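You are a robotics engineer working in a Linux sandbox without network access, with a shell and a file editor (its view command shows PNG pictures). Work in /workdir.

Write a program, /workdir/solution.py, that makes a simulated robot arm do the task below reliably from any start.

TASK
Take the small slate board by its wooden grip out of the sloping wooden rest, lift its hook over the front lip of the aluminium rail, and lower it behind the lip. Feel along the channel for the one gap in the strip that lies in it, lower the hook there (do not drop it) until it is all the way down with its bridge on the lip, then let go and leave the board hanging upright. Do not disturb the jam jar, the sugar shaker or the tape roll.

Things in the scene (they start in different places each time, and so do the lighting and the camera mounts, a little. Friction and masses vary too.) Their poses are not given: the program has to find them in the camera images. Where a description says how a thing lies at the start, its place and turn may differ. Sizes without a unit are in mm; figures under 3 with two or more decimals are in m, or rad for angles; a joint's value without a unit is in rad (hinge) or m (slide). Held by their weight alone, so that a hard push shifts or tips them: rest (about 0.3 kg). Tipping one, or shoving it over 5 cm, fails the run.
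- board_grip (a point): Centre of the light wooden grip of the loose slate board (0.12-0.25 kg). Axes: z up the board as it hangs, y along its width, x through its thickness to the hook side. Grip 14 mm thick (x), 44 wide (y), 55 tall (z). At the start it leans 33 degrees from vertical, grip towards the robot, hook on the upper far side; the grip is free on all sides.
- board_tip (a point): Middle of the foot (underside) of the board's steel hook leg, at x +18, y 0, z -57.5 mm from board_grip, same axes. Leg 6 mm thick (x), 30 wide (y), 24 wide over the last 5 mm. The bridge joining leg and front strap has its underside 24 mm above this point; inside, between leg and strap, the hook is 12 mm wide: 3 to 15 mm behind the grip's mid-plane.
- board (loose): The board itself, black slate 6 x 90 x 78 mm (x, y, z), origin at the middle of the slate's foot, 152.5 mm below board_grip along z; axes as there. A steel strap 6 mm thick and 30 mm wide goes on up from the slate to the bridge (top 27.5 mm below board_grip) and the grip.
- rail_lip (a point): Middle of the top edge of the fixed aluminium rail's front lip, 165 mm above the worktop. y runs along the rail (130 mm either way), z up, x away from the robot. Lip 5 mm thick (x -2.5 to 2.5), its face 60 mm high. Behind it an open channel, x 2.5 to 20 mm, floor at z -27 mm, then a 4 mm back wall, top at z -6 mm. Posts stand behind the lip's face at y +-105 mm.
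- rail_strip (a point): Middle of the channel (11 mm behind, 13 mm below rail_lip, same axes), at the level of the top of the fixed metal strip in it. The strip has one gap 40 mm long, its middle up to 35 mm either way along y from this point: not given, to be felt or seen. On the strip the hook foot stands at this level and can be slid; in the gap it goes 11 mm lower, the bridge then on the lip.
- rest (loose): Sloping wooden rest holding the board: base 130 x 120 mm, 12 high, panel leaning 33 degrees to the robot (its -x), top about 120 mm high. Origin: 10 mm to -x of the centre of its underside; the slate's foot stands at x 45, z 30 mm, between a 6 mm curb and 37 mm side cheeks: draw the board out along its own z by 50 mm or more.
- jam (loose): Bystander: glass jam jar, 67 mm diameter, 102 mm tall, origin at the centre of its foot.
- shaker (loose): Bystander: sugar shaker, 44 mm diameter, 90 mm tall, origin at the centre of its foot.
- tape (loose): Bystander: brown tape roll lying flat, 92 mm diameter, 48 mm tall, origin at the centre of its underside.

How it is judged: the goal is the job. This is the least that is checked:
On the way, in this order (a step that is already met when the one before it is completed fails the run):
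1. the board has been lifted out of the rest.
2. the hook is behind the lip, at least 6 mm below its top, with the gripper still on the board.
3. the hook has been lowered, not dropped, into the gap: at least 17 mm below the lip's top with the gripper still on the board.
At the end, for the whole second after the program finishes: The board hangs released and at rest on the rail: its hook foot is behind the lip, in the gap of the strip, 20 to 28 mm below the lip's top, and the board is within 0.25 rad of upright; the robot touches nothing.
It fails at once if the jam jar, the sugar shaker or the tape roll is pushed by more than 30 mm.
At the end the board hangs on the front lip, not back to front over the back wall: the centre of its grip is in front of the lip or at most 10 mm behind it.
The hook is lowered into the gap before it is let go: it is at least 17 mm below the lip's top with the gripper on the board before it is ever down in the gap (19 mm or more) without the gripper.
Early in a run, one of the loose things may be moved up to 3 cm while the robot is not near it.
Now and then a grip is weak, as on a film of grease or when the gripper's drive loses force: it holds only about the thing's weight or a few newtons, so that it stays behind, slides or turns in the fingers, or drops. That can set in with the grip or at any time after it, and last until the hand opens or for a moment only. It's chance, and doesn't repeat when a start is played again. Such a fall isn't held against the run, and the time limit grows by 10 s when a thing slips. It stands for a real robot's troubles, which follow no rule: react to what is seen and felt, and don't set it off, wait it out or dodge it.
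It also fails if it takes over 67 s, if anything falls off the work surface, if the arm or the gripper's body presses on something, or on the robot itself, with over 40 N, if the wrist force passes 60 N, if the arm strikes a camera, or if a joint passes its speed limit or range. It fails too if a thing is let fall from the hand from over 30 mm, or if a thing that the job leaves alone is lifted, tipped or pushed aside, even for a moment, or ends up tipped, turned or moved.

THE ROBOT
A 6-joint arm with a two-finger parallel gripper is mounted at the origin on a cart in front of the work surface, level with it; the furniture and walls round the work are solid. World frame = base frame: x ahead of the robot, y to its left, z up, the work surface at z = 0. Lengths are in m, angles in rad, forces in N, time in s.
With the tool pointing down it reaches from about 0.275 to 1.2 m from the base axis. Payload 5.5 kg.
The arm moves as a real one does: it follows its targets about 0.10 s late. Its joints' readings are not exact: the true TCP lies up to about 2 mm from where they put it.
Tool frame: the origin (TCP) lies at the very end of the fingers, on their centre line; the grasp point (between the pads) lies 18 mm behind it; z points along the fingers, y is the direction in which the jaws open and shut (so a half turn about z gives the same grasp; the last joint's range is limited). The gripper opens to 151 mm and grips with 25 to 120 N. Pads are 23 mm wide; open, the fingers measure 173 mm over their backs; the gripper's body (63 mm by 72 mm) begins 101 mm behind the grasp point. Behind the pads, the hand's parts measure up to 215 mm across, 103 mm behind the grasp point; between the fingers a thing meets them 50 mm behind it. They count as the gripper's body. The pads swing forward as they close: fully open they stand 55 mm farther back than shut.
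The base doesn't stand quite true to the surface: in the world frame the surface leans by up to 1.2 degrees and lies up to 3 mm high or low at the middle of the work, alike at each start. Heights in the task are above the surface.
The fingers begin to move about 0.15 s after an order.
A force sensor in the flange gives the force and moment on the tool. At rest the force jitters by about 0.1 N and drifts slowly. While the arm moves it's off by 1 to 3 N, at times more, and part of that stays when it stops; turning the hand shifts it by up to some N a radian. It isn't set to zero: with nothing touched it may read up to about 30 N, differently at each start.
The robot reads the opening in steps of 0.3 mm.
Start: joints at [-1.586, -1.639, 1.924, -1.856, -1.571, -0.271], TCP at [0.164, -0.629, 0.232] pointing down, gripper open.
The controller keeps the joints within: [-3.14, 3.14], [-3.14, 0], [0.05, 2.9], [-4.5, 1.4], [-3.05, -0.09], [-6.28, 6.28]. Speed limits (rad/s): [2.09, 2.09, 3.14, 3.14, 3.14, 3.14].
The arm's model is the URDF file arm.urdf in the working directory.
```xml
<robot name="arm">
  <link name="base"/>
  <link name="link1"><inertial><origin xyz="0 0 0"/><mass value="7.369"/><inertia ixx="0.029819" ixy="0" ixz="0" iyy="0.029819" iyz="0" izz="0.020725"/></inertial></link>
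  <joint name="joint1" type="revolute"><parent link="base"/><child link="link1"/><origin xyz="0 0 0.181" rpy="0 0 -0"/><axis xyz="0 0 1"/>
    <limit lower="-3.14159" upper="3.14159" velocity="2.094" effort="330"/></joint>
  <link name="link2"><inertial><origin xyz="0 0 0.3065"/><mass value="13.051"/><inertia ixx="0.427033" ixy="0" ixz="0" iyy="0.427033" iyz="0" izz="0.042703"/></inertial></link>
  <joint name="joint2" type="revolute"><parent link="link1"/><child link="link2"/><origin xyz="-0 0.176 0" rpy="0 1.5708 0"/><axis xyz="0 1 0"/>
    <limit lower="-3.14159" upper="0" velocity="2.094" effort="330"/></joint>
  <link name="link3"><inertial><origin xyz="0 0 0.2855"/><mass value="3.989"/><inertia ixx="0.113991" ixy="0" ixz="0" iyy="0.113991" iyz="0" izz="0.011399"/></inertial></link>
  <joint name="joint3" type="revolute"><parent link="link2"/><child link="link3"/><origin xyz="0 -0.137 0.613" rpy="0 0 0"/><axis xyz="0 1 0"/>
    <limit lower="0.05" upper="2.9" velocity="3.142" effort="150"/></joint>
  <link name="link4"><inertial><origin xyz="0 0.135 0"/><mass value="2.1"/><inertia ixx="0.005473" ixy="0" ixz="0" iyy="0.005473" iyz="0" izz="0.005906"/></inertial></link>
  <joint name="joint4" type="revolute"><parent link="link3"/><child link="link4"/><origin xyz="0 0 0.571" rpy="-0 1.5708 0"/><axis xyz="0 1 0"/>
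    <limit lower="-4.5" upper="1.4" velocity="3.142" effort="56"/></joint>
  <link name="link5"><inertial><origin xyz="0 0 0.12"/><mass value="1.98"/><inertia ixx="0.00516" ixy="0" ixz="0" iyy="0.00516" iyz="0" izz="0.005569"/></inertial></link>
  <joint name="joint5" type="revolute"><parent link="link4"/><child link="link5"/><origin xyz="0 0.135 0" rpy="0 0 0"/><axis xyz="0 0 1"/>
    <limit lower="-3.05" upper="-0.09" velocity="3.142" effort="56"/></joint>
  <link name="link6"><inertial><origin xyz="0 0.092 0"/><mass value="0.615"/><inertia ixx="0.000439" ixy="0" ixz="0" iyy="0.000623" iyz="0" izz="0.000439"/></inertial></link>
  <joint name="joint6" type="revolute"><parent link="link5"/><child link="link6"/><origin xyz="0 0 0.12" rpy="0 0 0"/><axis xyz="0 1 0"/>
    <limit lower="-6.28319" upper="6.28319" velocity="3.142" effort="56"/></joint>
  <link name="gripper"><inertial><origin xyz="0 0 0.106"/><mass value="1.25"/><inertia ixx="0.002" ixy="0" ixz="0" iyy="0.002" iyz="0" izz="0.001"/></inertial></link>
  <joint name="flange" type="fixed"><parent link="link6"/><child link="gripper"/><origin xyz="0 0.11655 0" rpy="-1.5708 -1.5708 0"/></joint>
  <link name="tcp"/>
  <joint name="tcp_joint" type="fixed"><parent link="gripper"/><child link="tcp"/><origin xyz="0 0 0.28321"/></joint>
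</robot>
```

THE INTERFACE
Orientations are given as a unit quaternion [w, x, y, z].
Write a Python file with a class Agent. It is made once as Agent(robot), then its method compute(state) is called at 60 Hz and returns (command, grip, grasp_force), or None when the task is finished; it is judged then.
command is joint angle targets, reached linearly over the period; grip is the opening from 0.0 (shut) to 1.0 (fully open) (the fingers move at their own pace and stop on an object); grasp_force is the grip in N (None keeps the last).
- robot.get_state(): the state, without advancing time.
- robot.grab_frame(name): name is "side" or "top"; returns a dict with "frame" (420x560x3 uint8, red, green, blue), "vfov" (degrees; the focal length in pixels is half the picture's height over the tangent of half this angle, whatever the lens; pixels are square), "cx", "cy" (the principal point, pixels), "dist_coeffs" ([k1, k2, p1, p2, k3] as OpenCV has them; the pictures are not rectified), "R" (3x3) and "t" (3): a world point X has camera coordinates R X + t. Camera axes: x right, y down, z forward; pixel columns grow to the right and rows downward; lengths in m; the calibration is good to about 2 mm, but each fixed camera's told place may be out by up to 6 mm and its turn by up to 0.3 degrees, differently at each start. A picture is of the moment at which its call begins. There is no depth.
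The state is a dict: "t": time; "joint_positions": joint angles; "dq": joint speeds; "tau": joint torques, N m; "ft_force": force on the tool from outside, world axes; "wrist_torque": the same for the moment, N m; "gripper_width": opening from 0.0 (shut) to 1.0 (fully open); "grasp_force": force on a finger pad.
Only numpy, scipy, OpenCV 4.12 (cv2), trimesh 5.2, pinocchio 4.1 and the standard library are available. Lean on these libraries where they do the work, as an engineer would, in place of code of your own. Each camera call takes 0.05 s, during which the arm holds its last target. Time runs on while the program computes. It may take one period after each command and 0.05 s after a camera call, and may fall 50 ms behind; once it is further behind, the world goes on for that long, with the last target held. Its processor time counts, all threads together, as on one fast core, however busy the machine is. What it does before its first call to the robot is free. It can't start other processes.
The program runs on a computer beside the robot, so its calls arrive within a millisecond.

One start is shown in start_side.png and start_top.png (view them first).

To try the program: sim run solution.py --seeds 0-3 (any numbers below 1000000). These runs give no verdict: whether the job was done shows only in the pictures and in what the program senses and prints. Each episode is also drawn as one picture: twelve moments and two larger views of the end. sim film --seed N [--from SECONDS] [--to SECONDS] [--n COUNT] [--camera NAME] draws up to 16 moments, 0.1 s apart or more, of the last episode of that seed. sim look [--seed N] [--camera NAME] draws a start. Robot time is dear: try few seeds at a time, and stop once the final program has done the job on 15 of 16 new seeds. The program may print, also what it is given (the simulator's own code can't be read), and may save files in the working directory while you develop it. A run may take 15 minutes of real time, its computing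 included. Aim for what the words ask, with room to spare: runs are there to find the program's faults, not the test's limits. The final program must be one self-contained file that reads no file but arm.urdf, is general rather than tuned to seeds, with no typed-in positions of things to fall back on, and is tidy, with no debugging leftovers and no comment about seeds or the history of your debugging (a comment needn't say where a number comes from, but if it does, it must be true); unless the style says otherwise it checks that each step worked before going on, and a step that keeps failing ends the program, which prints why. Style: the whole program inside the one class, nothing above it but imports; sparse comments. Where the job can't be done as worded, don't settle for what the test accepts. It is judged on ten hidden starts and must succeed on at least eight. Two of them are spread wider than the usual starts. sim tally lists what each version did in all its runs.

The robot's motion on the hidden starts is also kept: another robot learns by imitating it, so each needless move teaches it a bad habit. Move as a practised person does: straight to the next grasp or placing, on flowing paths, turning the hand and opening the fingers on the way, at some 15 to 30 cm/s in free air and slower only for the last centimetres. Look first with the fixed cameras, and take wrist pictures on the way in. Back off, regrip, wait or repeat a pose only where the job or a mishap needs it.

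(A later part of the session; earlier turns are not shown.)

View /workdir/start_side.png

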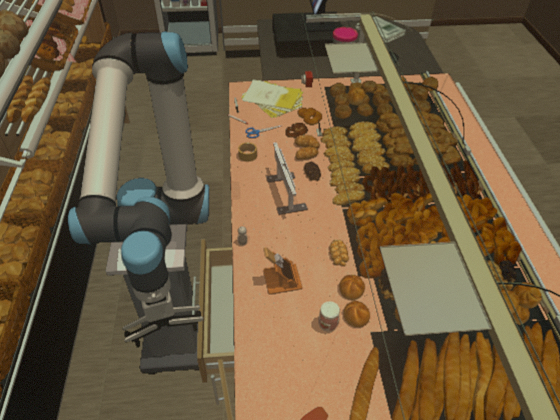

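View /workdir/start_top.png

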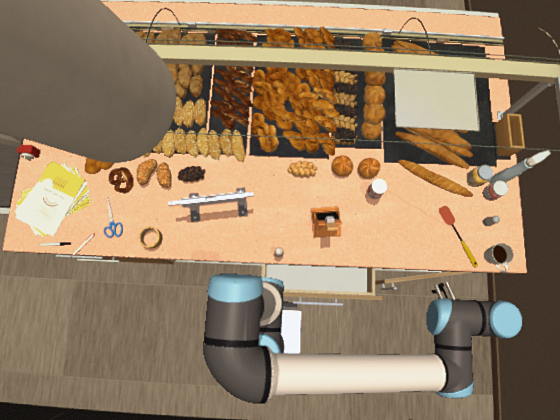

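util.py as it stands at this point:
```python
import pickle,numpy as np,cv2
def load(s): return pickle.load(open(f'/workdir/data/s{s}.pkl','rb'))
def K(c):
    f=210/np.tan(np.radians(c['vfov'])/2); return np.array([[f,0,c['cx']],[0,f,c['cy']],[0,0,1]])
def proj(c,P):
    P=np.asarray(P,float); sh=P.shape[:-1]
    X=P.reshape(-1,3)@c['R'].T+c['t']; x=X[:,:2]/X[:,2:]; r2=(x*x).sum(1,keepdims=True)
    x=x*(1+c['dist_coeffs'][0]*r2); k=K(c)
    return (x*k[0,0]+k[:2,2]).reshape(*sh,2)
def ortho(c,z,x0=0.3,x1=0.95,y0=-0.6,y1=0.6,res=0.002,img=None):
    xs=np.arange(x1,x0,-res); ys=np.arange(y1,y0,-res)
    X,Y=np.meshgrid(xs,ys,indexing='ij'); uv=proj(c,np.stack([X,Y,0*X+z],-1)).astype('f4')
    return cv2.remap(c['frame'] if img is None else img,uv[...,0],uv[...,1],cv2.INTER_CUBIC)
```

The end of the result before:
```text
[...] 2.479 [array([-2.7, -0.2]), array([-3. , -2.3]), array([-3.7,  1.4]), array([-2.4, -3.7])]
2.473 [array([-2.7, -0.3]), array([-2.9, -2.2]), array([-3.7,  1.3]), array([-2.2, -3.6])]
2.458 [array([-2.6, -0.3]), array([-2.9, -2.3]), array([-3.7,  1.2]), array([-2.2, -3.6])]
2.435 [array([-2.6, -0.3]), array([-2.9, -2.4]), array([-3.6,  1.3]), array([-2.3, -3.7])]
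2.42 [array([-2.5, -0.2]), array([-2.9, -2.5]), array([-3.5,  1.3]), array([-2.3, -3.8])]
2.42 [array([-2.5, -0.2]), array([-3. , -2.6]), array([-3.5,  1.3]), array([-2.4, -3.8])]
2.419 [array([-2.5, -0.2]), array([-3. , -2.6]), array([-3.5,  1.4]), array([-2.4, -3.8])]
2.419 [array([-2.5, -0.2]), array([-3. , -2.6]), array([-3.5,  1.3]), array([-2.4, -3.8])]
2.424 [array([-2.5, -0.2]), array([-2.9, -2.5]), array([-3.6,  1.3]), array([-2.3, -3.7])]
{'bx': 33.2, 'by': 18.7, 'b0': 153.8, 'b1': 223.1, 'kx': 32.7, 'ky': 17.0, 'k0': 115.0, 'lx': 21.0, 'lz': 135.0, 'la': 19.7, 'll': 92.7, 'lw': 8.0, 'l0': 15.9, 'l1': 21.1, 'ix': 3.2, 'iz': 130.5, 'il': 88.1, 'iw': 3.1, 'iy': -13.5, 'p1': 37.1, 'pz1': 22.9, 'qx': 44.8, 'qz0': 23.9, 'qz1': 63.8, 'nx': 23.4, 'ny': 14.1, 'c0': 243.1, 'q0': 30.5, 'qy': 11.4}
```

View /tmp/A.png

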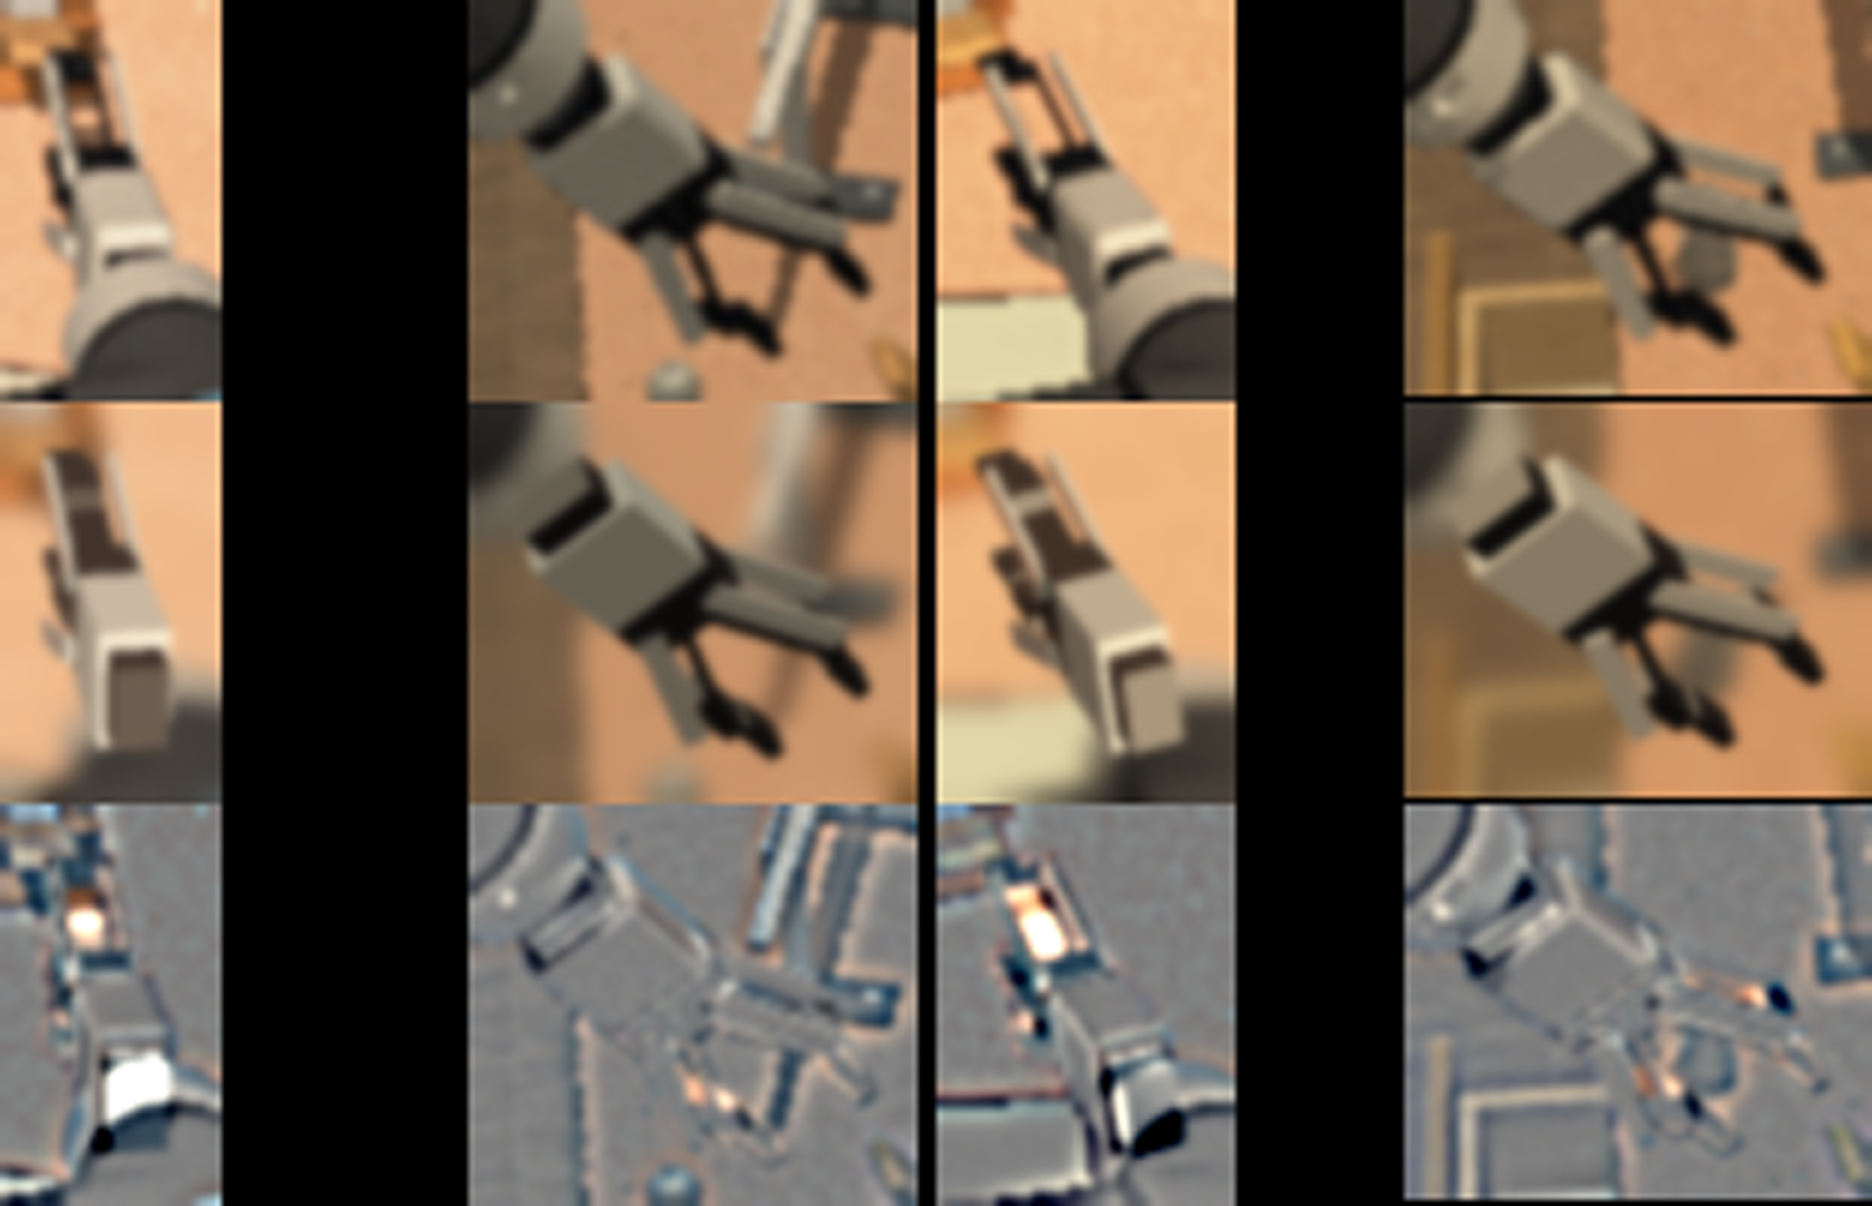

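```bash
cd /workdir; cat > solution.py <<'E'
import itertools
from collections import deque
from types import SimpleNamespace

import cv2
import numpy as np
import pinocchio as pin
from scipy.spatial.transform import Rotation


class Agent:
    """Takes the slate board from its rest and hangs it in the rail's gap.

    The job is one generator that yields once per control period. Motions are given as
    poses of the board's frame. Shapes are boxes (material, x0, x1, y0, y1, z0, z1) in mm.
    """

    DT = 1 / 60
    STROKE = 0.151
    JAWS_OPEN = 0.054
    GRIP_FORCE = 60.0
    SURFACE = (-0.0065, 0.017, 0.010)  # base mounting: worktop height = a + b x + c y
    GRASP_Z = 0.155
    TIP_Z = 0.095
    X, Y, Z = np.eye(3)

    BOARD = [(0, -3, 3, -45, 45, 0, 78), (1, -3, 3, -15, 15, 78, 119),
             (1, -3, 21, -15, 15, 119, 125), (1, 15, 21, -15, 15, 95, 119),
             (2, -7, 7, -22, 22, 125, 180)]
    CRADLE = [(3, -17, -3, -49, 49, -16, 108), (3, -3, 12, -49, 49, -16, 0),
              (3, 4.5, 12, -49, 49, 0, 6), (3, -3, 8.5, 47.5, 56, 0, 37),
              (3, -3, 8.5, -56, -47.5, 0, 37)]
    REST = [(4, -55, 75, -60, 60, 0, 12), (4, -22, 27, -34, 34, 12, 45)]
    RAIL = [(5, -2.5, 2.5, -130, 130, -60, 0), (5, 2.5, 24, -130, 130, -31, -27),
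            (5, 20, 24, -130, 130, -27, -6),
            (5, 3, 22, 96, 114, -157, -31), (5, 3, 22, -114, -96, -157, -31),
            (6, -44, 84, 85.5, 124.5, -165, -157), (6, -44, 84, -124.5, -85.5, -165, -157)]
    STRIP = [(7, 3, 19.5, 20, 171, -27, -13), (7, 3, 19.5, -171, -20, -27, -13)]
    PALM = [(8, -33, 33, -19, 19, 154, 223), (9, -33, 33, -17, 17, 115, 154),
            (-1, -45, 45, -45, 45, 223, 300)]
    FINGER = [(9, 27, 37, -11.5, 11.5, -12, 24), (9, 30.5, 45, -11.5, 11.5, 24, 62)]
    LINKS = [(10, -8, 8, 16, 21, -93, 0), (10, -8, 8, -21, -16, -93, 0),
             (9, -21, -15, 10, 14, -90, -20)]

    # Points (look, x, y, z) by which a thing is picked out in the pictures.
    REST_MARKS = ([("dark", 25, y, 65) for y in (-30, 0, 30)] + [("grey", -5, 0, 135)]
                  + [("wood", x, y, 12) for x in (-45, 65) for y in (-48, 0, 48)]
                  + [("table", x, y, 0) for x in (-75, 95) for y in (-45, 45)]
                  + [("table", x, y, 0) for x in (-35, 50) for y in (-80, 80)])
    RAIL_MARKS = ([("shiny", 11, y, 155) for y in range(-120, 121, 30)]
                  + [("iron", x, y, 6) for x in (-36, -15, 50, 77) for y in (-115, -95, 95, 115)])
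    STRIP_MARKS = [(look, 11, side * y, 152) for side in (-1, 1)
                   for look, ys in (("shiny", (146, 156, 166)), ("dull", (176, 186, 196)))
                   for y in ys]

    def __init__(self, robot):
        cv2.setNumThreads(1)
        self.robot = robot
        self.model = pin.buildModelFromUrdf("arm.urdf")
        self.data = self.model.createData()
        self.tcp = self.model.getFrameId("tcp")
        self.corner_index = np.array(list(itertools.product((0, 1), repeat=3)))
        self.hand_to_tcp = self.frame((0, 0, -0.018), np.pi * (self.X - self.Y) / np.sqrt(2))
        self.rest_to_board = self.frame((0.045, 0, 0.030), -np.radians(33) * self.Y)
        self.board_to_hand = np.eye(4)
        self.shift = {"top": np.zeros(2), "side": np.zeros(2)}
        self.wrenches = deque(maxlen=8)
        self.opening = self.STROKE
        self.moves = []
        self.clock = self.lead = 0.0
        self.state = self.q = self.goal = None
        self.holding = False
        self.job = self.run()

    def compute(self, state):
        if self.state is None:
            self.state, self.q = state, np.array(state["joint_positions"])
            self.set_grasp(np.eye(4))
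        self.clock += min(state["t"] - self.state["t"], 0.07)
        self.state = state
        self.wrenches.append(np.r_[state["ft_force"], state["wrist_torque"]])
        try:
            next(self.job)
        except StopIteration:
            return None
        except RuntimeError as error:
            print("Giving up:", error)
            return None
        target = self.to_matrix(self.setpoint()) @ self.board_to_hand
        step = self.inverse_kinematics(target, self.q) - self.q
        self.q = self.q + step / max(1.0, np.max(np.abs(step) / self.model.velocityLimit) / 0.03)
        return self.q, self.opening / self.STROKE, self.GRIP_FORCE

    # ---- The job ----

    def run(self):
        first = [self.shoot(name) for name in self.shift]
        rest = yield from self.find(first, self.REST_MARKS, range(-60, 61, 6), "rest")
        self.choose_grasp(rest @ self.rest_to_board)
        self.opening = self.JAWS_OPEN
        arrival = self.reach(rest @ self.rest_to_board)
        rail = yield from self.find(first, self.RAIL_MARKS, range(-42, 43, 3), "rail")
        yield from self.wait_until(arrival - 0.5)
        board = yield from self.locate_in_rest(rest)
        gap = None
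        for _ in range(4):
            self.enter(board)
            if gap is None:
                gap = yield from self.locate_gap(first, rail)
            try:
                yield from self.grasp()
                yield from self.carry(board, gap)
                yield from self.hook_over_lip(gap)
                yield from self.feel_for_gap(gap)
                yield from self.release()
                return
            except ValueError as mishap:
                print("Mishap:", mishap)
                self.holding = False
                self.stop()
                self.opening = self.JAWS_OPEN
                yield from self.wait_until(self.clock + 0.8)
                arrival = self.reach(board)
                yield from self.wait_until(arrival)
                board = yield from self.locate_in_rest(rest)
        raise RuntimeError("the board could not be hung")

    def choose_grasp(self, board):
        """Grips across the thickness, leaning sideways only to keep the wrist off the base."""
        def grasp(lean):
            return self.frame(self.GRASP_Z * self.Z, np.radians(lean) * self.X)

        def merit(lean):
            wrist = board @ self.frame(0.06 * self.Z) @ grasp(lean) @ [0, 0, 0.382, 1]
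            return min(np.hypot(*wrist[:2]), 0.32) - 1e-4 * abs(lean)

        self.set_grasp(grasp(max(range(-35, 36, 5), key=merit)))

    def reach(self, board):
        above = board @ self.frame(0.11 * self.Z)
        duration = self.travel_time(above)
        self.move(above, duration)
        self.move(board @ self.frame(0.06 * self.Z), 1.0, duration - 0.4)
        return self.clock + duration

    def enter(self, board):
        above = board @ self.frame((0.0005, 0, 0.06))
        error = np.linalg.norm(above[:3, 3] - self.goal[:3])
        self.move(above, 0.4 + 10 * error)
        self.move(above @ self.frame(-0.06 * self.Z), 0.9, 10 * error)

    def grasp(self):
        yield from self.wait_until(self.end_time() - 0.3)
        self.opening = 0.024
        yield from self.wait_until(self.end_time())
        deadline = self.clock + 1.2
        while self.state["grasp_force"] < 0.5 * self.GRIP_FORCE and self.clock < deadline:
            self.opening = max(self.opening - 0.06 * self.DT, 0.0)
            yield
        self.opening = 0.0
        if not 0.008 < self.width() < 0.018:
            raise ValueError("the fingers missed the grip")
        self.holding = True

    def carry(self, board, gap):
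        """Draws the board out along itself and arches it over to the front of the lip."""
        drawn = board @ self.frame(0.065 * self.Z)
        front = self.hook_at(gap, -0.032, -0.014, 0.015)
        behind_lip = (np.linalg.inv(gap) @ drawn)[0, 3] > -0.03
        high = [pose.copy() for pose in (drawn, front)]
        for pose in high:
            pose[2, 3] = 0.19 if behind_lip else 0.14
        duration = self.travel_time(front)
        self.move(drawn, 0.8)
        self.move(high[0], 0.9, 0.5)
        self.move(high[1], duration, 0.7)
        self.move(front, 1.0, duration + 0.05)
        yield from self.wait_until(self.end_time() - 0.3)

    def hook_over_lip(self, gap):
        """Moves in, hook above the lip, until the slate touches the lip's face."""
        self.move(self.hook_at(gap, -0.012, -0.014, 0.015), 0.6)
        yield from self.wait_until(self.clock + 0.4)
        tare = self.tare()
        while self.side_force(tare, gap, self.X) > -1.0:
            if self.hook_in(gap)[0] > 0.006:
                raise RuntimeError("the lip was not felt")
            self.nudge(gap, 0.018 * self.X)
            yield from self.tick()
        x, y, z = self.hook_in(gap)
        self.stop()
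        self.move(self.hook_at(gap, x - 0.003, y, z), 0.25)

    def feel_for_gap(self, gap):
        yield from self.wait_until(self.clock + 0.15)
        level = yield from self.lower(gap, -0.013)
        heading, walls = 1, []
        for _ in range(8):
            event = yield from self.slide(gap, heading)
            if event == "free":
                self.move(self.frame(heading * 0.005 * gap[:3, 1]) @ self.to_matrix(self.goal), 0.4)
                depth = yield from self.lower(gap, level - 0.011)
                if depth < level - 0.0085:
                    return
            else:
                heading = -heading
        raise RuntimeError("the gap was not found")

    def lower(self, gap, expected):
        """Lowers the hook until it bears on something; returns its height there."""
        start = self.clock
        while True:
            z = self.hook_in(gap)[2]
            if self.clock < start + 0.25:
                self.free = self.tare()
            elif self.support(gap) > 1.6:
                break
            if z < expected - 0.02:
                raise RuntimeError("the hook met nothing")
            self.nudge(gap, -np.clip(4 * (z - expected - 0.002), 0.009, 0.03) * self.Z)
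            yield from self.tick()
        self.goal[2] += z - 0.0003 - self.hook_in(gap, self.to_matrix(self.goal))[2]
        yield from self.wait_until(self.clock + 0.15)
        return z

    def slide(self, gap, heading):
        """Slides the hook along with a light pressure until it loses its footing or is stopped."""
        start = self.clock
        while heading * self.hook_in(gap)[1] < 0.035:
            support = self.support(gap, 4)
            if self.clock > start + 0.2:
                if support < 1.0:
                    return "free"
                if heading * self.side_force(self.free, gap, self.Y) < -4.0:
                    return "wall"
            self.nudge(gap, (0, heading * 0.014, np.clip(0.0006 * (support - 3.0), -0.002, 0.004)))
            yield from self.tick()
        return "end"

    def release(self):
        self.holding = False
        self.opening = 0.04
        yield from self.wait_until(self.clock + 0.35)
        self.move(self.frame(0.08 * self.Z) @ self.to_matrix(self.goal), 0.7)
        yield from self.wait_until(self.end_time() + 0.1)

    # ---- Touch ----

    def width(self):
        return self.state["gripper_width"] * self.STROKE

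    def tare(self, count=8):
        return np.mean(list(self.wrenches)[-count:], axis=0)

    def support(self, gap, count=2):
        return (self.tare(count) - self.free)[:3] @ gap[:3, 2]

    def side_force(self, tare, gap, axis):
        """Force on the hook along a rail axis, from the moment, which is the quieter signal."""
        hand = self.hand_pose(self.state["joint_positions"])
        lever = (self.board_pose() @ [0.018, 0, self.TIP_Z, 1] - hand @ [0, 0, 0.265, 1])[:3]
        change = self.tare(1) - tare
        moment = change[3:] - np.cross(lever, gap[:3, 2] * (change[:3] @ gap[:3, 2]))
        arm = np.cross(lever, gap[:3, :3] @ axis)
        return moment @ arm / (arm @ arm)

    def hook_at(self, gap, x, y, z):
        """Upright board pose with its mid-plane at x, y and the hook's foot at z."""
        return gap @ self.frame((x, y, z - self.TIP_Z))

    def hook_in(self, gap, board=None):
        board = self.board_pose() if board is None else board
        return (np.linalg.inv(gap) @ board @ [0, 0, self.TIP_Z, 1])[:3]

    # ---- Motion ----

    @staticmethod
    def frame(position=(0, 0, 0), turn=(0, 0, 0)):
        return pin.SE3(pin.exp3(np.array(turn, float)), np.array(position, float)).homogeneous

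    @staticmethod
    def to_matrix(vector):
        return pin.SE3(pin.rpy.rpyToMatrix(vector[3:]), vector[:3]).homogeneous

    @staticmethod
    def to_vector(pose):
        return np.r_[pose[:3, 3], Rotation.from_matrix(pose[:3, :3]).as_euler("xyz")]

    def hand_pose(self, q):
        pin.framesForwardKinematics(self.model, self.data, np.asarray(q))
        return self.data.oMf[self.tcp].homogeneous @ np.linalg.inv(self.hand_to_tcp)

    def board_pose(self):
        return self.hand_pose(self.state["joint_positions"]) @ np.linalg.inv(self.board_to_hand)

    def inverse_kinematics(self, hand, q):
        target = pin.SE3(hand @ self.hand_to_tcp)
        for _ in range(3):
            jacobian = pin.computeFrameJacobian(self.model, self.data, q, self.tcp)
            pin.framesForwardKinematics(self.model, self.data, q)
            error = pin.log6(self.data.oMf[self.tcp].actInv(target)).vector
            q = q + np.linalg.solve(jacobian.T @ jacobian + 1e-5 * np.eye(6), jacobian.T @ error)
            q = np.clip(q, self.model.lowerPositionLimit + 0.03, self.model.upperPositionLimit - 0.03)
        return q

    def set_grasp(self, board_to_hand):
        self.board_to_hand = board_to_hand
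        self.goal = self.to_vector(self.hand_pose(self.q) @ np.linalg.inv(board_to_hand))
        self.moves = []

    def move(self, pose, duration, delay=0.0):
        """Adds a smooth stroke to a new goal; strokes that overlap in time blend."""
        goal = self.to_vector(pose)
        self.moves.append((goal - self.goal, self.clock + delay, duration))
        self.goal = goal

    def setpoint(self):
        point = self.goal.copy()
        for change, start, duration in self.moves:
            u = np.clip((self.clock + self.lead - start) / duration, 0, 1)
            point -= change * (1 - u * u * (3 - 2 * u))
        return point

    def nudge(self, axes, velocity):
        self.goal[:3] += axes[:3, :3] @ velocity * self.DT

    def stop(self):
        self.goal, self.moves = self.setpoint(), []

    def travel_time(self, pose):
        change = self.to_vector(pose) - self.goal
        hands = [(p @ self.board_to_hand)[:3, 3] for p in (pose, self.to_matrix(self.goal))]
        return max(np.linalg.norm(hands[0] - hands[1]) / 0.21, np.linalg.norm(change[3:]) / 0.5, 0.7)

    def end_time(self):
        return max([start + duration for _, start, duration in self.moves], default=self.clock)

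    def tick(self):
        yield
        if self.holding and self.width() < 0.007:
            raise ValueError("the board slipped out of the fingers")

    def wait_until(self, time):
        while self.clock < time:
            yield from self.tick()

    # ---- Vision ----

    def shoot(self, name):
        q = self.robot.get_state()["joint_positions"]
        shot = SimpleNamespace(name=name, hand=self.hand_pose(q), looks=None,
                               **self.robot.grab_frame(name))
        shot.focal = shot.frame.shape[0] / 2 / np.tan(np.radians(shot.vfov) / 2)
        shot.eye = -shot.R.T @ shot.t
        return shot

    def look(self):
        shots = []
        for name in self.shift:
            self.lead = 0.025  # the arm holds its target during the camera call
            yield
            self.lead = 0.0
            shots.append(self.shoot(name))
            for _ in range(2):
                yield
        return shots

    def project(self, shot, points):
        local = points @ shot.R.T + shot.t
        ray = local[..., :2] / local[..., 2:]
        ray = ray * (1 + shot.dist_coeffs[0] * np.sum(ray * ray, axis=-1, keepdims=True))
        return ray * shot.focal + (shot.cx, shot.cy) + self.shift[shot.name]

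    def on_surface(self, x, y, yaw):
        height, slope_x, slope_y = self.SURFACE
        return (self.frame((x, y, height + slope_x * x + slope_y * y), (slope_y, -slope_x, 0))
                @ self.frame(turn=yaw * self.Z))

    def plan_view(self, shot, image, xs, ys, height):
        x, y = np.meshgrid(xs, ys, indexing="ij")
        z = height + self.SURFACE[0] + self.SURFACE[1] * x + self.SURFACE[2] * y
        pixels = self.project(shot, np.stack([x, y, z], axis=-1)).astype(np.float32)
        return cv2.remap(image, pixels, None, cv2.INTER_LINEAR)

    def classify(self, shot):
        """How well each pixel suits each look, judged against the worktop's colour."""
        if shot.looks is None:
            image = cv2.GaussianBlur(shot.frame, (3, 3), 0).astype(np.float32) + 8
            table = self.plan_view(shot, image, np.arange(0.4, 0.7, 0.02), np.arange(-0.5, 0.5, 0.02), 0)
            red, green, blue = (c / m for c, m in zip(cv2.split(image), np.median(table, axis=(0, 1))))
            light, cool = (red + green + blue) / 3, 5 * cv2.log(blue / red)
            shiny = np.minimum(cool, 5 * (light - 0.7))
            shot.looks = {"table": 1 - np.abs(cool) - np.abs(light - 1), "dark": 5 * (0.6 - light),
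                          "grey": cool, "wood": -0.6 * cool, "shiny": shiny, "dull": 1 - shiny,
                          "iron": np.minimum(cool, 4 * (0.9 - light))}
        return shot.looks

    def search(self, shots, marks, yaws, area, step=0.005):
        """Tries every place in the area and every yaw; returns the best score and pose."""
        pad = int(max(np.hypot(x, y) for _, x, y, _ in marks) / 1000 / step) + 1
        xs, ys = (np.arange(low - pad * step, high + (pad + 0.5) * step, step) for low, high in area)
        maps = {}
        for look, z in {(m[0], m[3]) for m in marks}:
            maps[look, z] = np.mean([self.plan_view(s, self.classify(s)[look], xs, ys, z / 1000).clip(0, 1)
                                     for s in shots], axis=0)
            yield
        best = (-1.0, None)
        rows, cols = len(xs) - 2 * pad, len(ys) - 2 * pad
        for count, yaw in enumerate(np.radians(yaws)):
            votes = {}
            for look, x, y, z in marks:
                offset = complex(x, y) * np.exp(1j * yaw) / 1000 / step
                i, j = pad + round(offset.real), pad + round(offset.imag)
                votes.setdefault(look, []).append(maps[look, z][i:i + rows, j:j + cols])
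            score = np.prod([sum(v) / len(v) for v in votes.values()], axis=0)
            i, j = np.unravel_index(score.argmax(), score.shape)
            if score[i, j] > best[0]:
                best = (score[i, j], self.on_surface(xs[pad + i], ys[pad + j], yaw))
            if count % 12 == 11:
                yield
        return best[0] ** (1 / len(votes)), best[1]

    def find(self, shots, marks, yaws, name, area=((0.33, 0.8), (-0.6, 0.6))):
        score, pose = yield from self.search(shots, marks, yaws, area)
        if score < 0.45:
            raise RuntimeError(f"the {name} was not found in the pictures")
        return pose

    @staticmethod
    def around(pose, radius):
        return [(c - radius, c + radius) for c in pose[:2, 3]]

    def locate_in_rest(self, rest):
        """Corrects the cameras by the hand's known pose, then measures the board's pose."""
        shots = yield from self.look()
        for shot in shots:
            _, shifts = yield from self.fit([shot], self.hand_boxes(), shot.hand, [0] * 6, slack=2.0,
                                            blurs=(2.5, 2.5, 1.5, 1.5, 0.8, 0.8, 0.8))
            self.shift[shot.name] += shifts[0]
        yaw = np.degrees(self.to_vector(rest)[5])
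        rest = yield from self.find(shots, self.REST_MARKS, yaw + np.arange(-18, 19, 3),
                                    "board in its rest", self.around(rest, 0.06))
        boxes = self.place(np.eye(4), self.REST) + self.place(self.rest_to_board, self.BOARD + self.CRADLE)
        rest, _ = yield from self.fit(shots, boxes, rest, (8, 8, 2, 0, 0, 100), slack=0.3, hide_hand=True)
        return rest @ self.rest_to_board

    def locate_gap(self, shots, rail):
        """The gap lies at the middle of the strip, whose ends stand out of the channel."""
        yaw = np.degrees(self.to_vector(rail)[5])
        _, strip = yield from self.search(shots, self.STRIP_MARKS, [yaw], self.around(rail, 0.042), 0.003)
        along = self.frame((np.linalg.inv(rail) @ strip)[1, 3] * self.Y)
        boxes = self.place(np.eye(4), self.RAIL) + self.place(along, self.STRIP)
        lip, _ = yield from self.fit(shots, boxes, rail @ self.frame(0.165 * self.Z),
                                     (8, 8, 2, 0, 0, 100), slack=0.4)
        gap, _ = yield from self.fit(shots, self.place(np.eye(4), self.STRIP), lip @ along, (0, 8, 0, 0, 0, 0),
                                     slack=0.4, still=self.place(lip, self.RAIL), blurs=(1.5, 0.8, 0.8))
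        return gap

    @staticmethod
    def place(pose, boxes):
        return [(pose, box[0], np.reshape(box[1:], (3, 2)) / 1000) for box in boxes]

    def hand_boxes(self):
        """The hand as it is when opened to JAWS_OPEN."""
        boxes = self.place(np.eye(4), self.PALM)
        for side in (self.frame(), self.frame(turn=np.pi * self.Z)):
            boxes += self.place(side, self.FINGER)
            boxes += self.place(side @ self.frame((0.021, 0, 0.135), -0.344 * self.Y), self.LINKS)
        return boxes

    def outline(self, shot, box):
        pose, _, extents = box
        pixels = self.project(shot, extents[[0, 1, 2], self.corner_index] @ pose[:3, :3].T + pose[:3, 3])
        return pixels.min(axis=0), pixels.max(axis=0)

    def window(self, shot, boxes):
        """The part of a picture round some boxes, with four rays through each pixel."""
        bounds = np.vstack([self.outline(shot, box) for box in boxes if box[1] >= 0])
        size = np.array(shot.frame.shape[1::-1])
        low = np.clip(bounds.min(axis=0) - 7, 0, size - 8).astype(int)
        high = np.clip(bounds.max(axis=0) + 8, low + 8, size).astype(int)
        centre = (shot.cx, shot.cy) + self.shift[shot.name]
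        grid = np.stack(np.meshgrid(*(np.arange(a - 0.25, b - 0.5, 0.5) for a, b in zip(low, high))), axis=-1)
        flat = cv2.undistortPoints(((grid - centre) / shot.focal).reshape(-1, 1, 2), np.eye(3), shot.dist_coeffs)
        rays = cv2.convertPointsToHomogeneous(flat).reshape(*grid.shape[:2], 3) @ shot.R
        return SimpleNamespace(low=low, rays=np.ascontiguousarray(np.moveaxis(rays, 2, 0), np.float32))

    def render(self, shot, window, boxes):
        """Ray-casts boxes; returns depth, box number (-1: none) and face axis for each ray."""
        depth = np.full(window.rays.shape[1:], 9, np.float32)
        number, face = np.full(depth.shape, -1), np.zeros(depth.shape, int)
        for index, box in enumerate(boxes):
            pose, _, extents = box
            low, high = (np.maximum(2 * (p - window.low) + m, 0).astype(int)
                         for p, m in zip(self.outline(shot, box), (0, 3)))
            area = np.s_[low[1]:high[1], low[0]:high[0]]
            turn = pose[:3, :3].T
            walls = (extents - (turn @ (shot.eye - pose[:3, 3]))[:, None]).astype(np.float32)
            rays = np.tensordot(turn.astype(np.float32), window.rays[(slice(None), *area)], 1)
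            with np.errstate(divide="ignore", invalid="ignore"):
                first, second = (wall[:, None, None] / rays for wall in walls.T)
            entries = np.minimum(first, second)
            entry = entries.max(axis=0)
            hit = entry < np.minimum(np.maximum(first, second).min(axis=0), depth[area])
            depth[area][hit], number[area][hit] = entry[hit], index
            face[area][hit] = entries[:, hit].argmax(axis=0)
        return depth, number, face

    def compare(self, shot, window, boxes, moving, pose, shift, blur):
        """Normal equations for the pose's twist (mm, mrad) and the picture's shift (pixels).

        The boxes are painted with the colours that suit the picture best, over a background
        filled in from the pixels round them.
        """
        depth, number, face = self.render(shot, window, boxes)
        size = (depth.shape[1] // 2, depth.shape[0] // 2)

        def smooth(image, sigma):
            return cv2.GaussianBlur(image, (0, 0), sigma)

        def shrink(image):
            return smooth(cv2.resize(image.astype(np.float32), size, interpolation=cv2.INTER_AREA), blur)

        offset = np.c_[np.eye(2), window.low + shift]
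        seen = smooth(cv2.warpAffine(shot.frame, offset, size, flags=cv2.INTER_CUBIC | cv2.WARP_INVERSE_MAP,
                                     borderMode=cv2.BORDER_REPLICATE).astype(np.float32), blur - 0.1)
        material = np.array([box[1] for box in boxes] + [-2])[number]
        label = np.where(material >= 0, 3 * material + face, -1)
        used = np.flatnonzero(np.bincount(label.ravel() + 1)[1:])
        if not len(used):
            return np.zeros((8, 8)), np.zeros(8)
        cover = np.dstack([shrink(label == k) for k in used])
        empty, hidden = shrink(number < 0), shrink(material == -1)
        clear = (empty > 0.95) + np.float32(1e-4)
        background = smooth(seen * clear[..., None], 1.5 + blur) / smooth(clear, 1.5 + blur)[..., None]
        keep = (empty < 0.995) & (hidden < 0.02)
        shares, wanted = cover[keep], (seen - empty[..., None] * background)[keep]
        weight = np.ones((len(shares), 1), np.float32)
        for _ in range(3):
            colours = np.linalg.solve((shares * weight).T @ shares + 0.02 * np.eye(len(used), dtype=np.float32),
                                      (shares * weight).T @ wanted + 2).clip(0, 255)
            residual = wanted - shares @ colours
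            weight = 1 / (1 + np.sum(residual ** 2, axis=1, keepdims=True) / 25 ** 2)
        painted = cover @ colours
        slope = np.stack([(np.gradient(painted, axis=a) + np.gradient(empty, axis=a)[..., None] * background)[keep]
                          for a in (1, 0)], axis=-1)

        # An edge moves with the nearest thing beside it.
        kernel = np.ones((5, 5), np.uint8)
        near, near_moving = (cv2.erode(np.where(mask, depth, 9), kernel)[::2, ::2][keep]
                             for mask in (number >= 0, (number >= 0) & (number < moving)))
        distance = (shot.R @ pose[:3, 3] + shot.t)[2]
        points = window.rays[:, ::2, ::2][:, keep].T * np.where(near < 9, near, distance)[:, None] + shot.eye
        origin = self.project(shot, pose[:3, 3])
        flow = self.project(shot, pose[:3, 3] + pose[:3, :3].T / 1000) - origin
        linear = slope @ flow.T * (near_moving <= near)[:, None, None]
        angular = np.cross(((points - pose[:3, 3]) @ pose[:3, :3])[:, None], linear)
        jacobian = -np.concatenate([linear, angular, slope], axis=-1)

        # Shadows change brightness, not hue, so brightness counts for less.
        hue = (painted + empty[..., None] * background)[keep] + 10
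        hue /= np.linalg.norm(hue, axis=1, keepdims=True)
        system = np.concatenate([jacobian, residual[..., None]], axis=-1)
        bright = np.einsum("nc,nck->nk", hue, system)
        tint = system - hue[..., None] * bright[:, None]
        rows = np.vstack([bright / np.hypot(30, bright[:, -1:]),
                          (tint / np.sqrt(100 + np.sum(tint[..., -1] ** 2, axis=1))[:, None, None]).reshape(-1, 9)])
        product = rows.T @ rows
        return product[:8, :8], product[:8, 8]

    def fit(self, shots, boxes, pose, spread, slack, still=(), hide_hand=False,
            blurs=(1.5, 1.5, 0.8, 0.8, 0.8)):
        """Refines the pose of some boxes; each picture may shift by about slack pixels."""
        def placed(at, parts):
            return [(at @ local, material, extents) for local, material, extents in parts]

        windows = [self.window(shot, placed(pose, boxes)) for shot in shots]
        yield
        prior = 1 / np.maximum(np.r_[spread, [slack] * 2 * len(shots)], 1e-3) ** 2
        x, start = np.zeros(len(prior)), pose
        for blur in blurs:
            hessian, gradient = np.diag(prior), -prior * x
            for i, (shot, window) in enumerate(zip(shots, windows)):
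                scene = placed(pose, boxes) + list(still)
                if hide_hand:
                    scene += [(at, -1, extents) for at, _, extents in placed(shot.hand, self.hand_boxes())]
                index = np.r_[:6, 6 + 2 * i, 7 + 2 * i]
                h, g = self.compare(shot, window, scene, len(boxes), pose, x[index[6:]], blur)
                hessian[np.ix_(index, index)] += h
                gradient[index] += g
                yield
            x += np.linalg.solve(hessian, gradient)
            pose = start @ self.frame(x[:3] / 1000, x[3:6] / 1000)
        return pose, x[6:].reshape(-1, 2)
E
cat > off.py <<'E'
import pickle,numpy as np,time,cv2,sys
from types import SimpleNamespace as NS
import importlib,solution
np.set_printoptions(suppress=True,linewidth=170,precision=1)
def agent(): return solution.Agent(None)
def shot(a,c,name,q):
    a.robot=NS(get_state=lambda:{'joint_positions':q},grab_frame=lambda n:c);return a.shoot(name)
TT=[]
def run(g):
    while True:
        t=time.process_time()
        try: next(g)
        except StopIteration as e: TT.append(time.process_time()-t);return e.value
        TT.append(time.process_time()-t)
def v(a,M): x=a.to_vector(M);return np.r_[x[:3]*1e3,np.degrees(x[3:])]
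E
cat > t1.py <<'E'
from off import *
from util import load
CE=pickle.load(open('camerr.pkl','rb'));R0=pickle.load(open('rest.pkl','rb'));L0=pickle.load(open('rail.pkl','rb'))
for s in range(14):
    d=load(s);a=agent();sh=[]
    for n in('top','side'):
        c=dict(d['frames'][0][n]);c['R'],c['t']=CE[s,n];sh.append(shot(a,c,n,d['state']['joint_positions']))
    TT.clear()
    s1,rest=run(a.search(sh,a.REST_MARKS,range(-60,61,6),((.33,.8),(-.6,.6))));s2,rail=run(a.search(sh,a.RAIL_MARKS,range(-42,43,3),((.33,.8),(-.6,.6))))
    boxes=a.place(np.eye(4),a.REST)+a.place(a.rest_to_board,a.BOARD+a.CRADLE)
    rest,_=run(a.fit(sh,boxes,rest,(8,8,2,0,0,100),.3));gap=run(a.locate_gap(sh,rail));l=L0[s];w=np.radians(l[3])
    print(s,round(s1,2),round(s2,2),v(a,rest)[[0,1,2,5]]-R0[s][:4],v(a,gap)[[0,1,2,5]]-l[:4]-[-np.sin(w)*l[4],np.cos(w)*l[4],165,0])
print(np.array(TT)*1e3)
for k,s in((580,0),(533,1)):
  log,pics,info=pickle.load(open(f'logs/e{k}.pkl','rb'))
  for tag,st,cs in pics[1:3]:
    for off in((0,0),(2,2),(-2,2),(0,-3)):
      a=agent();o=[];TT.clear()
      for n,c in zip(('top','side'),cs):
        a.shift[n]+=off;h=shot(a,c,n,st['joint_positions']);o.append(off+run(a.fit([h],a.hand_boxes(),h.hand,[0]*6,2.,blurs=(2.5,2.5,1.5,1.5,.8,.8,.8)))[1][0])
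      print(s,tag,off,*o)
print(np.array(TT)*1e3)
E
OMP_NUM_THREADS=1 python t1.py
```

```text
0 0.96 0.92 [-0.2 -0.4  0.7 -0.3] [-2.7 -2.4 -1.9 -0. ]
1 0.97 0.93 [-0.3 -0.4  0.9  0.1] [-2.5 -2.7  0.8 -0. ]
2 0.94 0.89 [-0.   0.8  0.4 -0.2] [-2.1  1.3 -7.5  0. ]
3 0.97 0.95 [-0.2 -0.4  0.6 -0. ] [-2.3 -2.1 -0.2  0.1]
4 0.94 0.94 [ 0.  -0.5  0.6  0.2] [-2.3 -2.1 -1.1  0. ]
5 0.95 0.94 [ 0.1 -0.4  0.9  0.1] [-2.3 -1.7 -2.2 -0. ]
6 0.95 0.88 [ 0.7 -0.1  0.3 -0.3] [-2.8 -2.1  0.9  0. ]
7 0.95 0.93 [ 0.3 -0.3  0.4  0.1] [-2.6 -3.   0.3 -0. ]
8 0.96 0.94 [-0.2 -0.8  0.3 -0.1] [-2.2 -2.  -1.2 -0. ]
9 0.95 0.88 [ 0.6 -0.2 -0.3  0. ] [-1.9 -0.8 -2.9  0. ]
10 0.89 0.87 [-0.4 -0.2  0.4  0.2] [-2.5 -0.9 -7.2  0. ]
11 0.93 0.91 [ 0.5  0.3  1.3 -0.1] [-2.6 -3.8 -3.2 -0. ]
12 0.95 0.96 [ 0.1 -0.1 -0.  -0.1] [-2.  -4.2 -0.1 -0. ]
13 0.96 0.89 [ 0.4 -0.5  0.6 -0.1] [-2.2 -1.8 -1.  -0. ]
[694.6   8.    7.9   8.   17.1   7.2   9.8  10.1  18.5   8.5   2.5   5.5   8.3  17.2   6.7   7.4   6.4   7.3   6.2   7.3   5.6   6.4   0.1   5.2   4.7   6.   10.5  11.2
  10.3   6.1   6.3   6.    6.6   6.5   7.5   5.6  10.6  48.9   7.9   9.5   8.5   8.3   7.    0.2]
0 pre1 (0, 0) [-0.3 -1. ] [-1.7 -0.9]
0 pre1 (2, 2) [-0.2 -0.8] [-1.6 -0.8]
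0 pre1 (-2, 2) [-0.4 -0.8] [-1.7 -0.9]
0 pre1 (0, -3) [-0.3 -1.1] [-1.7 -0.9]
0 pre2 (0, 0) [-0.1 -0.8] [-1.8 -1. ]
0 pre2 (2, 2) [-0.1 -0.5] [-1.4 -0.4]
0 pre2 (-2, 2) [-0.1 -0.6] [-1.9 -1. ]
0 pre2 (0, -3) [-0.1 -0.9] [-1.9 -1. ]
1 pre1 (0, 0) [-2.4  1.5] [0.6 0.5]
1 pre1 (2, 2) [-2.3  1.6] [0.6 0.5]
1 pre1 (-2, 2) [-2.4  1.5] [0.5 0.5]
1 pre1 (0, -3) [-2.7  0.6] [0.5 0.5]
1 pre2 (0, 0) [-2.4  1.5] [0.4 0.5]
1 pre2 (2, 2) [-2.3  1.6] [0.5 0.5]
1 pre2 (-2, 2) [-2.4  1.6] [0.4 0.5]
1 pre2 (0, -3) [-2.2  1. ] [0.5 0.4]
[2.7 6.8 7.  6.6 7.5 8.1 6.5 6.6 0.1 2.9 8.6 8.7 7.6 7.5 7.2 7.3 6.7 0.2]
```

```bash
cd /workdir; cat > /tmp/p.py <<'E'
import sys;sys.path.insert(0,'/workdir')
from off import *
from util import load
import cProfile,pstats
d=load(0);a=agent();sh=[shot(a,d['frames'][0][n],n,d['state']['joint_positions']) for n in('top','side')]
p=cProfile.Profile();p.runcall(lambda:run(a.search(sh,a.REST_MARKS,range(-60,61,6),((.33,.8),(-.6,.6)))));pstats.Stats(p).sort_stats('tottime').print_stats(5);print(np.array(TT)*1e3)
E
OMP_NUM_THREADS=1 python /tmp/p.py | tail -14
cat > dev.py <<'E'
import sys,pickle,inspect,os
sys.path.insert(0,'/workdir')
import numpy as np, solution
np.set_printoptions(suppress=True,linewidth=170,precision=1)
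class Agent(solution.Agent):
    def __init__(s,robot):
        super().__init__(robot);s.log=[];s.shots=[];s.info=[];s.last=''
    def stack(s):
        g=s.job;n=[]
        while g is not None and g.gi_frame is not None: n.append(g.gi_code.co_name);g=g.gi_yieldfrom
        return [k for k in n if k not in('run','tick','wait_until','wrapped','search','fit')]
    def v(s,M): x=s.to_vector(M);return np.r_[x[:3]*1e3,np.degrees(x[3:])]
    def shoot(s,name):
        q=s.robot.get_state()['joint_positions'];h=super().shoot(name)
        s.shots.append((s.state['t'],name,q,{k:getattr(h,k) for k in('frame','vfov','cx','cy','dist_coeffs','R','t')}));return h
    def note(s,*a): print('%.2f'%s.state['t'],*a)
    def compute(s,st):
        s.hook(st)
        out=super().compute(st);n=s.stack();tag=n[-1] if n else ''
        s.log.append(dict(st,tag=tag,act=s.to_vector(s.board_pose()),cmd=s.setpoint(),open=s.opening))
        if out is None or len(s.log)%300==0:
            if out is None:
                s.note('done');[s.shoot(n) for n in s.shift]
                held=[l['grasp_force'] for l in s.log if l['tag'] in('carry','hook_over_lip','lower','slide')]
                if held: print('grip force range %.0f..%.0f'%(min(held[15:] or [0]),max(held)))
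            k='%06x'%int(abs(s.log[0]['ft_force'][0])*1e5)
            if out is None: print('log',k)
            if out is None or os.path.exists('/workdir/PARTIAL'): pickle.dump((s.log,s.shots,s.info),open(f'/workdir/logs/{k}.pkl','wb'))
        return out
    def hook(s,st): pass
def wrap(name,show):
    base=getattr(solution.Agent,name)
    def wrapped(s,*a,**k):
        r=yield from base(s,*a,**k)
        s.info.append((s.state['t'],name,r if not isinstance(r,tuple) else None,s.board_pose(),s.board_to_hand,{k:v.copy() for k,v in s.shift.items()}));s.note(name,*show(s,a,r));return r
    setattr(Agent,name,wrapped)
wrap('locate_in_rest',lambda s,a,r:(s.v(r),'moved',s.v(r@np.linalg.inv(s.rest_to_board))[[0,1,5]]-s.v(a[0])[[0,1,5]],'shift',*s.shift.values(),'lean',s.v(s.board_to_hand)[3].round()))
wrap('locate_gap',lambda s,a,r:(s.v(r),))
wrap('grasp',lambda s,a,r:('w %.1f'%(s.width()*1e3),'peakF',np.abs(np.array([l['ft_force'] for l in s.log[-40:]]+[s.state['ft_force']])-s.log[-40]['ft_force']).max(0)))
for n in('hook_over_lip','lower','slide'): wrap(n,lambda s,a,r:(s.hook_in(a[0])*1e3,r if isinstance(r,str) else ''))
E
cat > go.sh <<'E'
#!/bin/bash
sim run ${2:-dev.py} --seeds $1 $3 > /tmp/run.txt 2>&1
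python - <<'P'
import re,os
t=open('/tmp/run.txt').read();print(t)
for b in re.split(r'(?m)^seed ',t)[1:]:
    m=re.search(r'log (\w+)',b)
    if m: os.rename(f'/workdir/logs/{m[1]}.pkl',f'/workdir/logs/s{b.split(":")[0]}.pkl')
P
E
chmod +x go.sh; time ./go.sh 2-7
```

```text
         2765 function calls in 0.883 seconds

   Ordered by: internal time
   List reduced from 87 to 5 due to restriction <5>

   ncalls  tottime  percall  cumtime  percall filename:lineno(function)
        8    0.766    0.096    0.817    0.102 /workdir/solution.py:385(classify)
        2    0.040    0.020    0.040    0.020 {split}
       10    0.027    0.003    0.036    0.004 /workdir/solution.py:368(project)
       39    0.010    0.000    0.010    0.000 {method 'reduce' of 'numpy.ufunc' objects}
       12    0.008    0.001    0.008    0.001 {method 'astype' of 'numpy.ndarray' objects}


[830.3  12.3  12.2  11.5   8.2   5.4]
seed 2: ran (14.47 s, 0.1 s of it while the program computed)
  peaks (forces smoothed over 0.04 s; joint_speed as a share of its limit): {'wrist_N': 5.85, 'joint_speed': 0.54}
  printed:
    2.75 locate_in_rest [ 595.3 -256.2   29.8    0.6  -34.     4. ] moved [-9.  -9.3 -1.7] shift [-0.3 -0.9] [ 0.7 -2.4] lean 0.0
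    3.08 locate_gap [512.6 286.  169.1   0.8  -0.8 -12. ]
    4.15 grasp w 12.5 peakF [1.8 1.2 6.2]
    8.40 hook_over_lip [ -5.4 -14.1  14.8] 
    10.13 lower [ -8.2 -14.  -14.2] 
    11.03 slide [ -8.4  -2.8 -14.4] free
    11.92 lower [ -8.2   3.6 -25.2] 
    13.07 done
    grip force range 59..61
    log 00ecc8
seed 3: ran (14.69 s, 1.51 s of it while the program computed)
  peaks (forces smoothed over 0.04 s; joint_speed as a share of its limit): {'wrist_N': 15.21, 'joint_speed': 0.76}
  printed:
    3.92 locate_in_rest [ 504.2 -199.2   28.4    0.4  -34.1   13.9] moved [ 1.1 10.1  2.1] shift [ 1.4 -0. ] [1.2 0.9] lean 0.0
    4.26 locate_gap [522.1 193.9 167.4   0.6  -1.    0.7]
    5.31 grasp w 12.5 peakF [ 4.1  3.  13.7]
    8.93 hook_over_lip [ -5.1 -14.   14.9] 
    10.61 lower [ -7.9 -14.  -13.4] 
    11.19 slide [ -8.1  -7.2 -13.5] free
    12.07 lower [ -7.9  -0.8 -24.3] 
    13.22 done
    grip force range 59..61
    log 0b4f2a
seed 4: ran (14.66 s, 0.71 s of it while the program computed)
  peaks (forces smoothed over 0.04 s; joint_speed as a share of its limit): {'wrist_N': 9.91, 'joint_speed': 0.39}
  printed:
    3.79 locate_in_rest [ 653.5 -219.3   31.9    0.9  -33.8  -13. ] moved [ 5.  -4.2 -0.5] shift [-1.   0.4] [-1.7 -0.1] lean 0.0
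    4.12 locate_gap [515.3 234.5 170.2   0.6  -1.   -0.9]
    5.14 grasp w 12.5 peakF [ 2.8  1.4 10.3]
    8.93 hook_over_lip [ -4.3 -14.   14.8] 
    10.49 lower [ -7.1 -14.  -12.5] 
    11.21 slide [ -7.2  -5.3 -12.8] free
    12.11 lower [ -7.    1.1 -23.5] 
    13.26 done
    grip force range 59..61
    log 1c0b5f
seed 5: ran (14.93 s, 0.32 s of it while the program computed)
  peaks (forces smoothed over 0.04 s; joint_speed as a share of its limit): {'wrist_N': 6.39, 'joint_speed': 0.36}
  printed:
    3.45 locate_in_rest [ 644.6 -238.2   30.9    1.1  -33.7  -22.8] moved [-1.6 -6.   1.8] shift [-0.3  0.6] [-1.4 -1.3] lean 0.0
    3.78 locate_gap [467.2 321.1 169.7   0.7  -0.9  -9.3]
    4.78 grasp w 12.5 peakF [1.7 0.8 3.2]
    8.97 hook_over_lip [ -6.1 -14.1  14.8] 
    10.73 lower [ -8.9 -14.  -14.5] 
    11.50 slide [ -9.1  -4.7 -14.7] free
    12.38 lower [ -8.9   1.7 -25.5] 
    13.53 done
    grip force range 60..61
    log 059b56
seed 6: ran (18.07 s, 0.24 s of it while the program computed)
  peaks (forces smoothed over 0.04 s; joint_speed as a share of its limit): {'wrist_N': 9.08, 'joint_speed': 0.51}
  printed:
    2.68 locate_in_rest [ 606.2 -253.5   29.8    0.3  -34.1   17.8] moved [-6.1 -2.1 -0.1] shift [ 0.5 -0.4] [ 1.7 -1.9] lean 0.0
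    3.02 locate_gap [504.1 258.1 167.6   0.4  -1.1  12.3]
    4.02 grasp w 12.5 peakF [3.5 2.1 8.3]
    Mishap: the board slipped out of the fingers
    6.92 locate_in_rest [ 605.  -254.    30.1    0.3  -34.1   17.9] moved [-7.3 -2.6  0. ] shift [ 0.4 -0.3] [ 1.6 -1.8] lean 0.0
    8.20 grasp w 12.5 peakF [2.5 2.5 7.4]
    12.42 hook_over_lip [ -4.  -14.   14.8] 
    14.00 lower [ -6.7 -14.  -12.8] 
    14.52 slide [ -6.9  -8.1 -13. ] free
    15.40 lower [ -6.6  -1.8 -23.7] 
    16.55 done
    grip force range 0..61
    log 0ca98e
seed 7: ran (14.16 s, 0.29 s of it while the program computed)
  peaks (forces smoothed over 0.04 s; joint_speed as a share of its limit): {'wrist_N': 6.94, 'joint_speed': 1.02}
  printed:
    3.51 locate_in_rest [ 507.  -130.8   29.7    1.1  -33.7  -21.2] moved [5.4 0.3 3.4] shift [-0.5 -0.3] [-1.6 -0.9] lean -30.0
    3.84 locate_gap [521.2 249.  168.7   0.7  -0.9  -7.4]
    4.84 grasp w 12.5 peakF [2.1 2.4 3. ]
    8.19 hook_over_lip [ -4.9 -14.   14.8] 
    9.93 lower [ -7.7 -14.  -14. ] 
    10.71 slide [ -7.9  -4.4 -14.3] free
    11.61 lower [ -7.7   2.  -25. ] 
    12.76 done
    grip force range 59..61
    log 06b36a
seed 2 drawn, picture: /workdir/pics/film_22_2.png
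seed 3 drawn, picture: /workdir/pics/film_22_3.png
seed 4 drawn, picture: /workdir/pics/film_22_4.png
seed 5 drawn, picture: /workdir/pics/film_22_5.png
seed 6 drawn, picture: /workdir/pics/film_22_6.png
seed 7 drawn, picture: /workdir/pics/film_22_7.png
6 run


real	4m23.802s
user	0m0.110s
sys	0m0.080s
```

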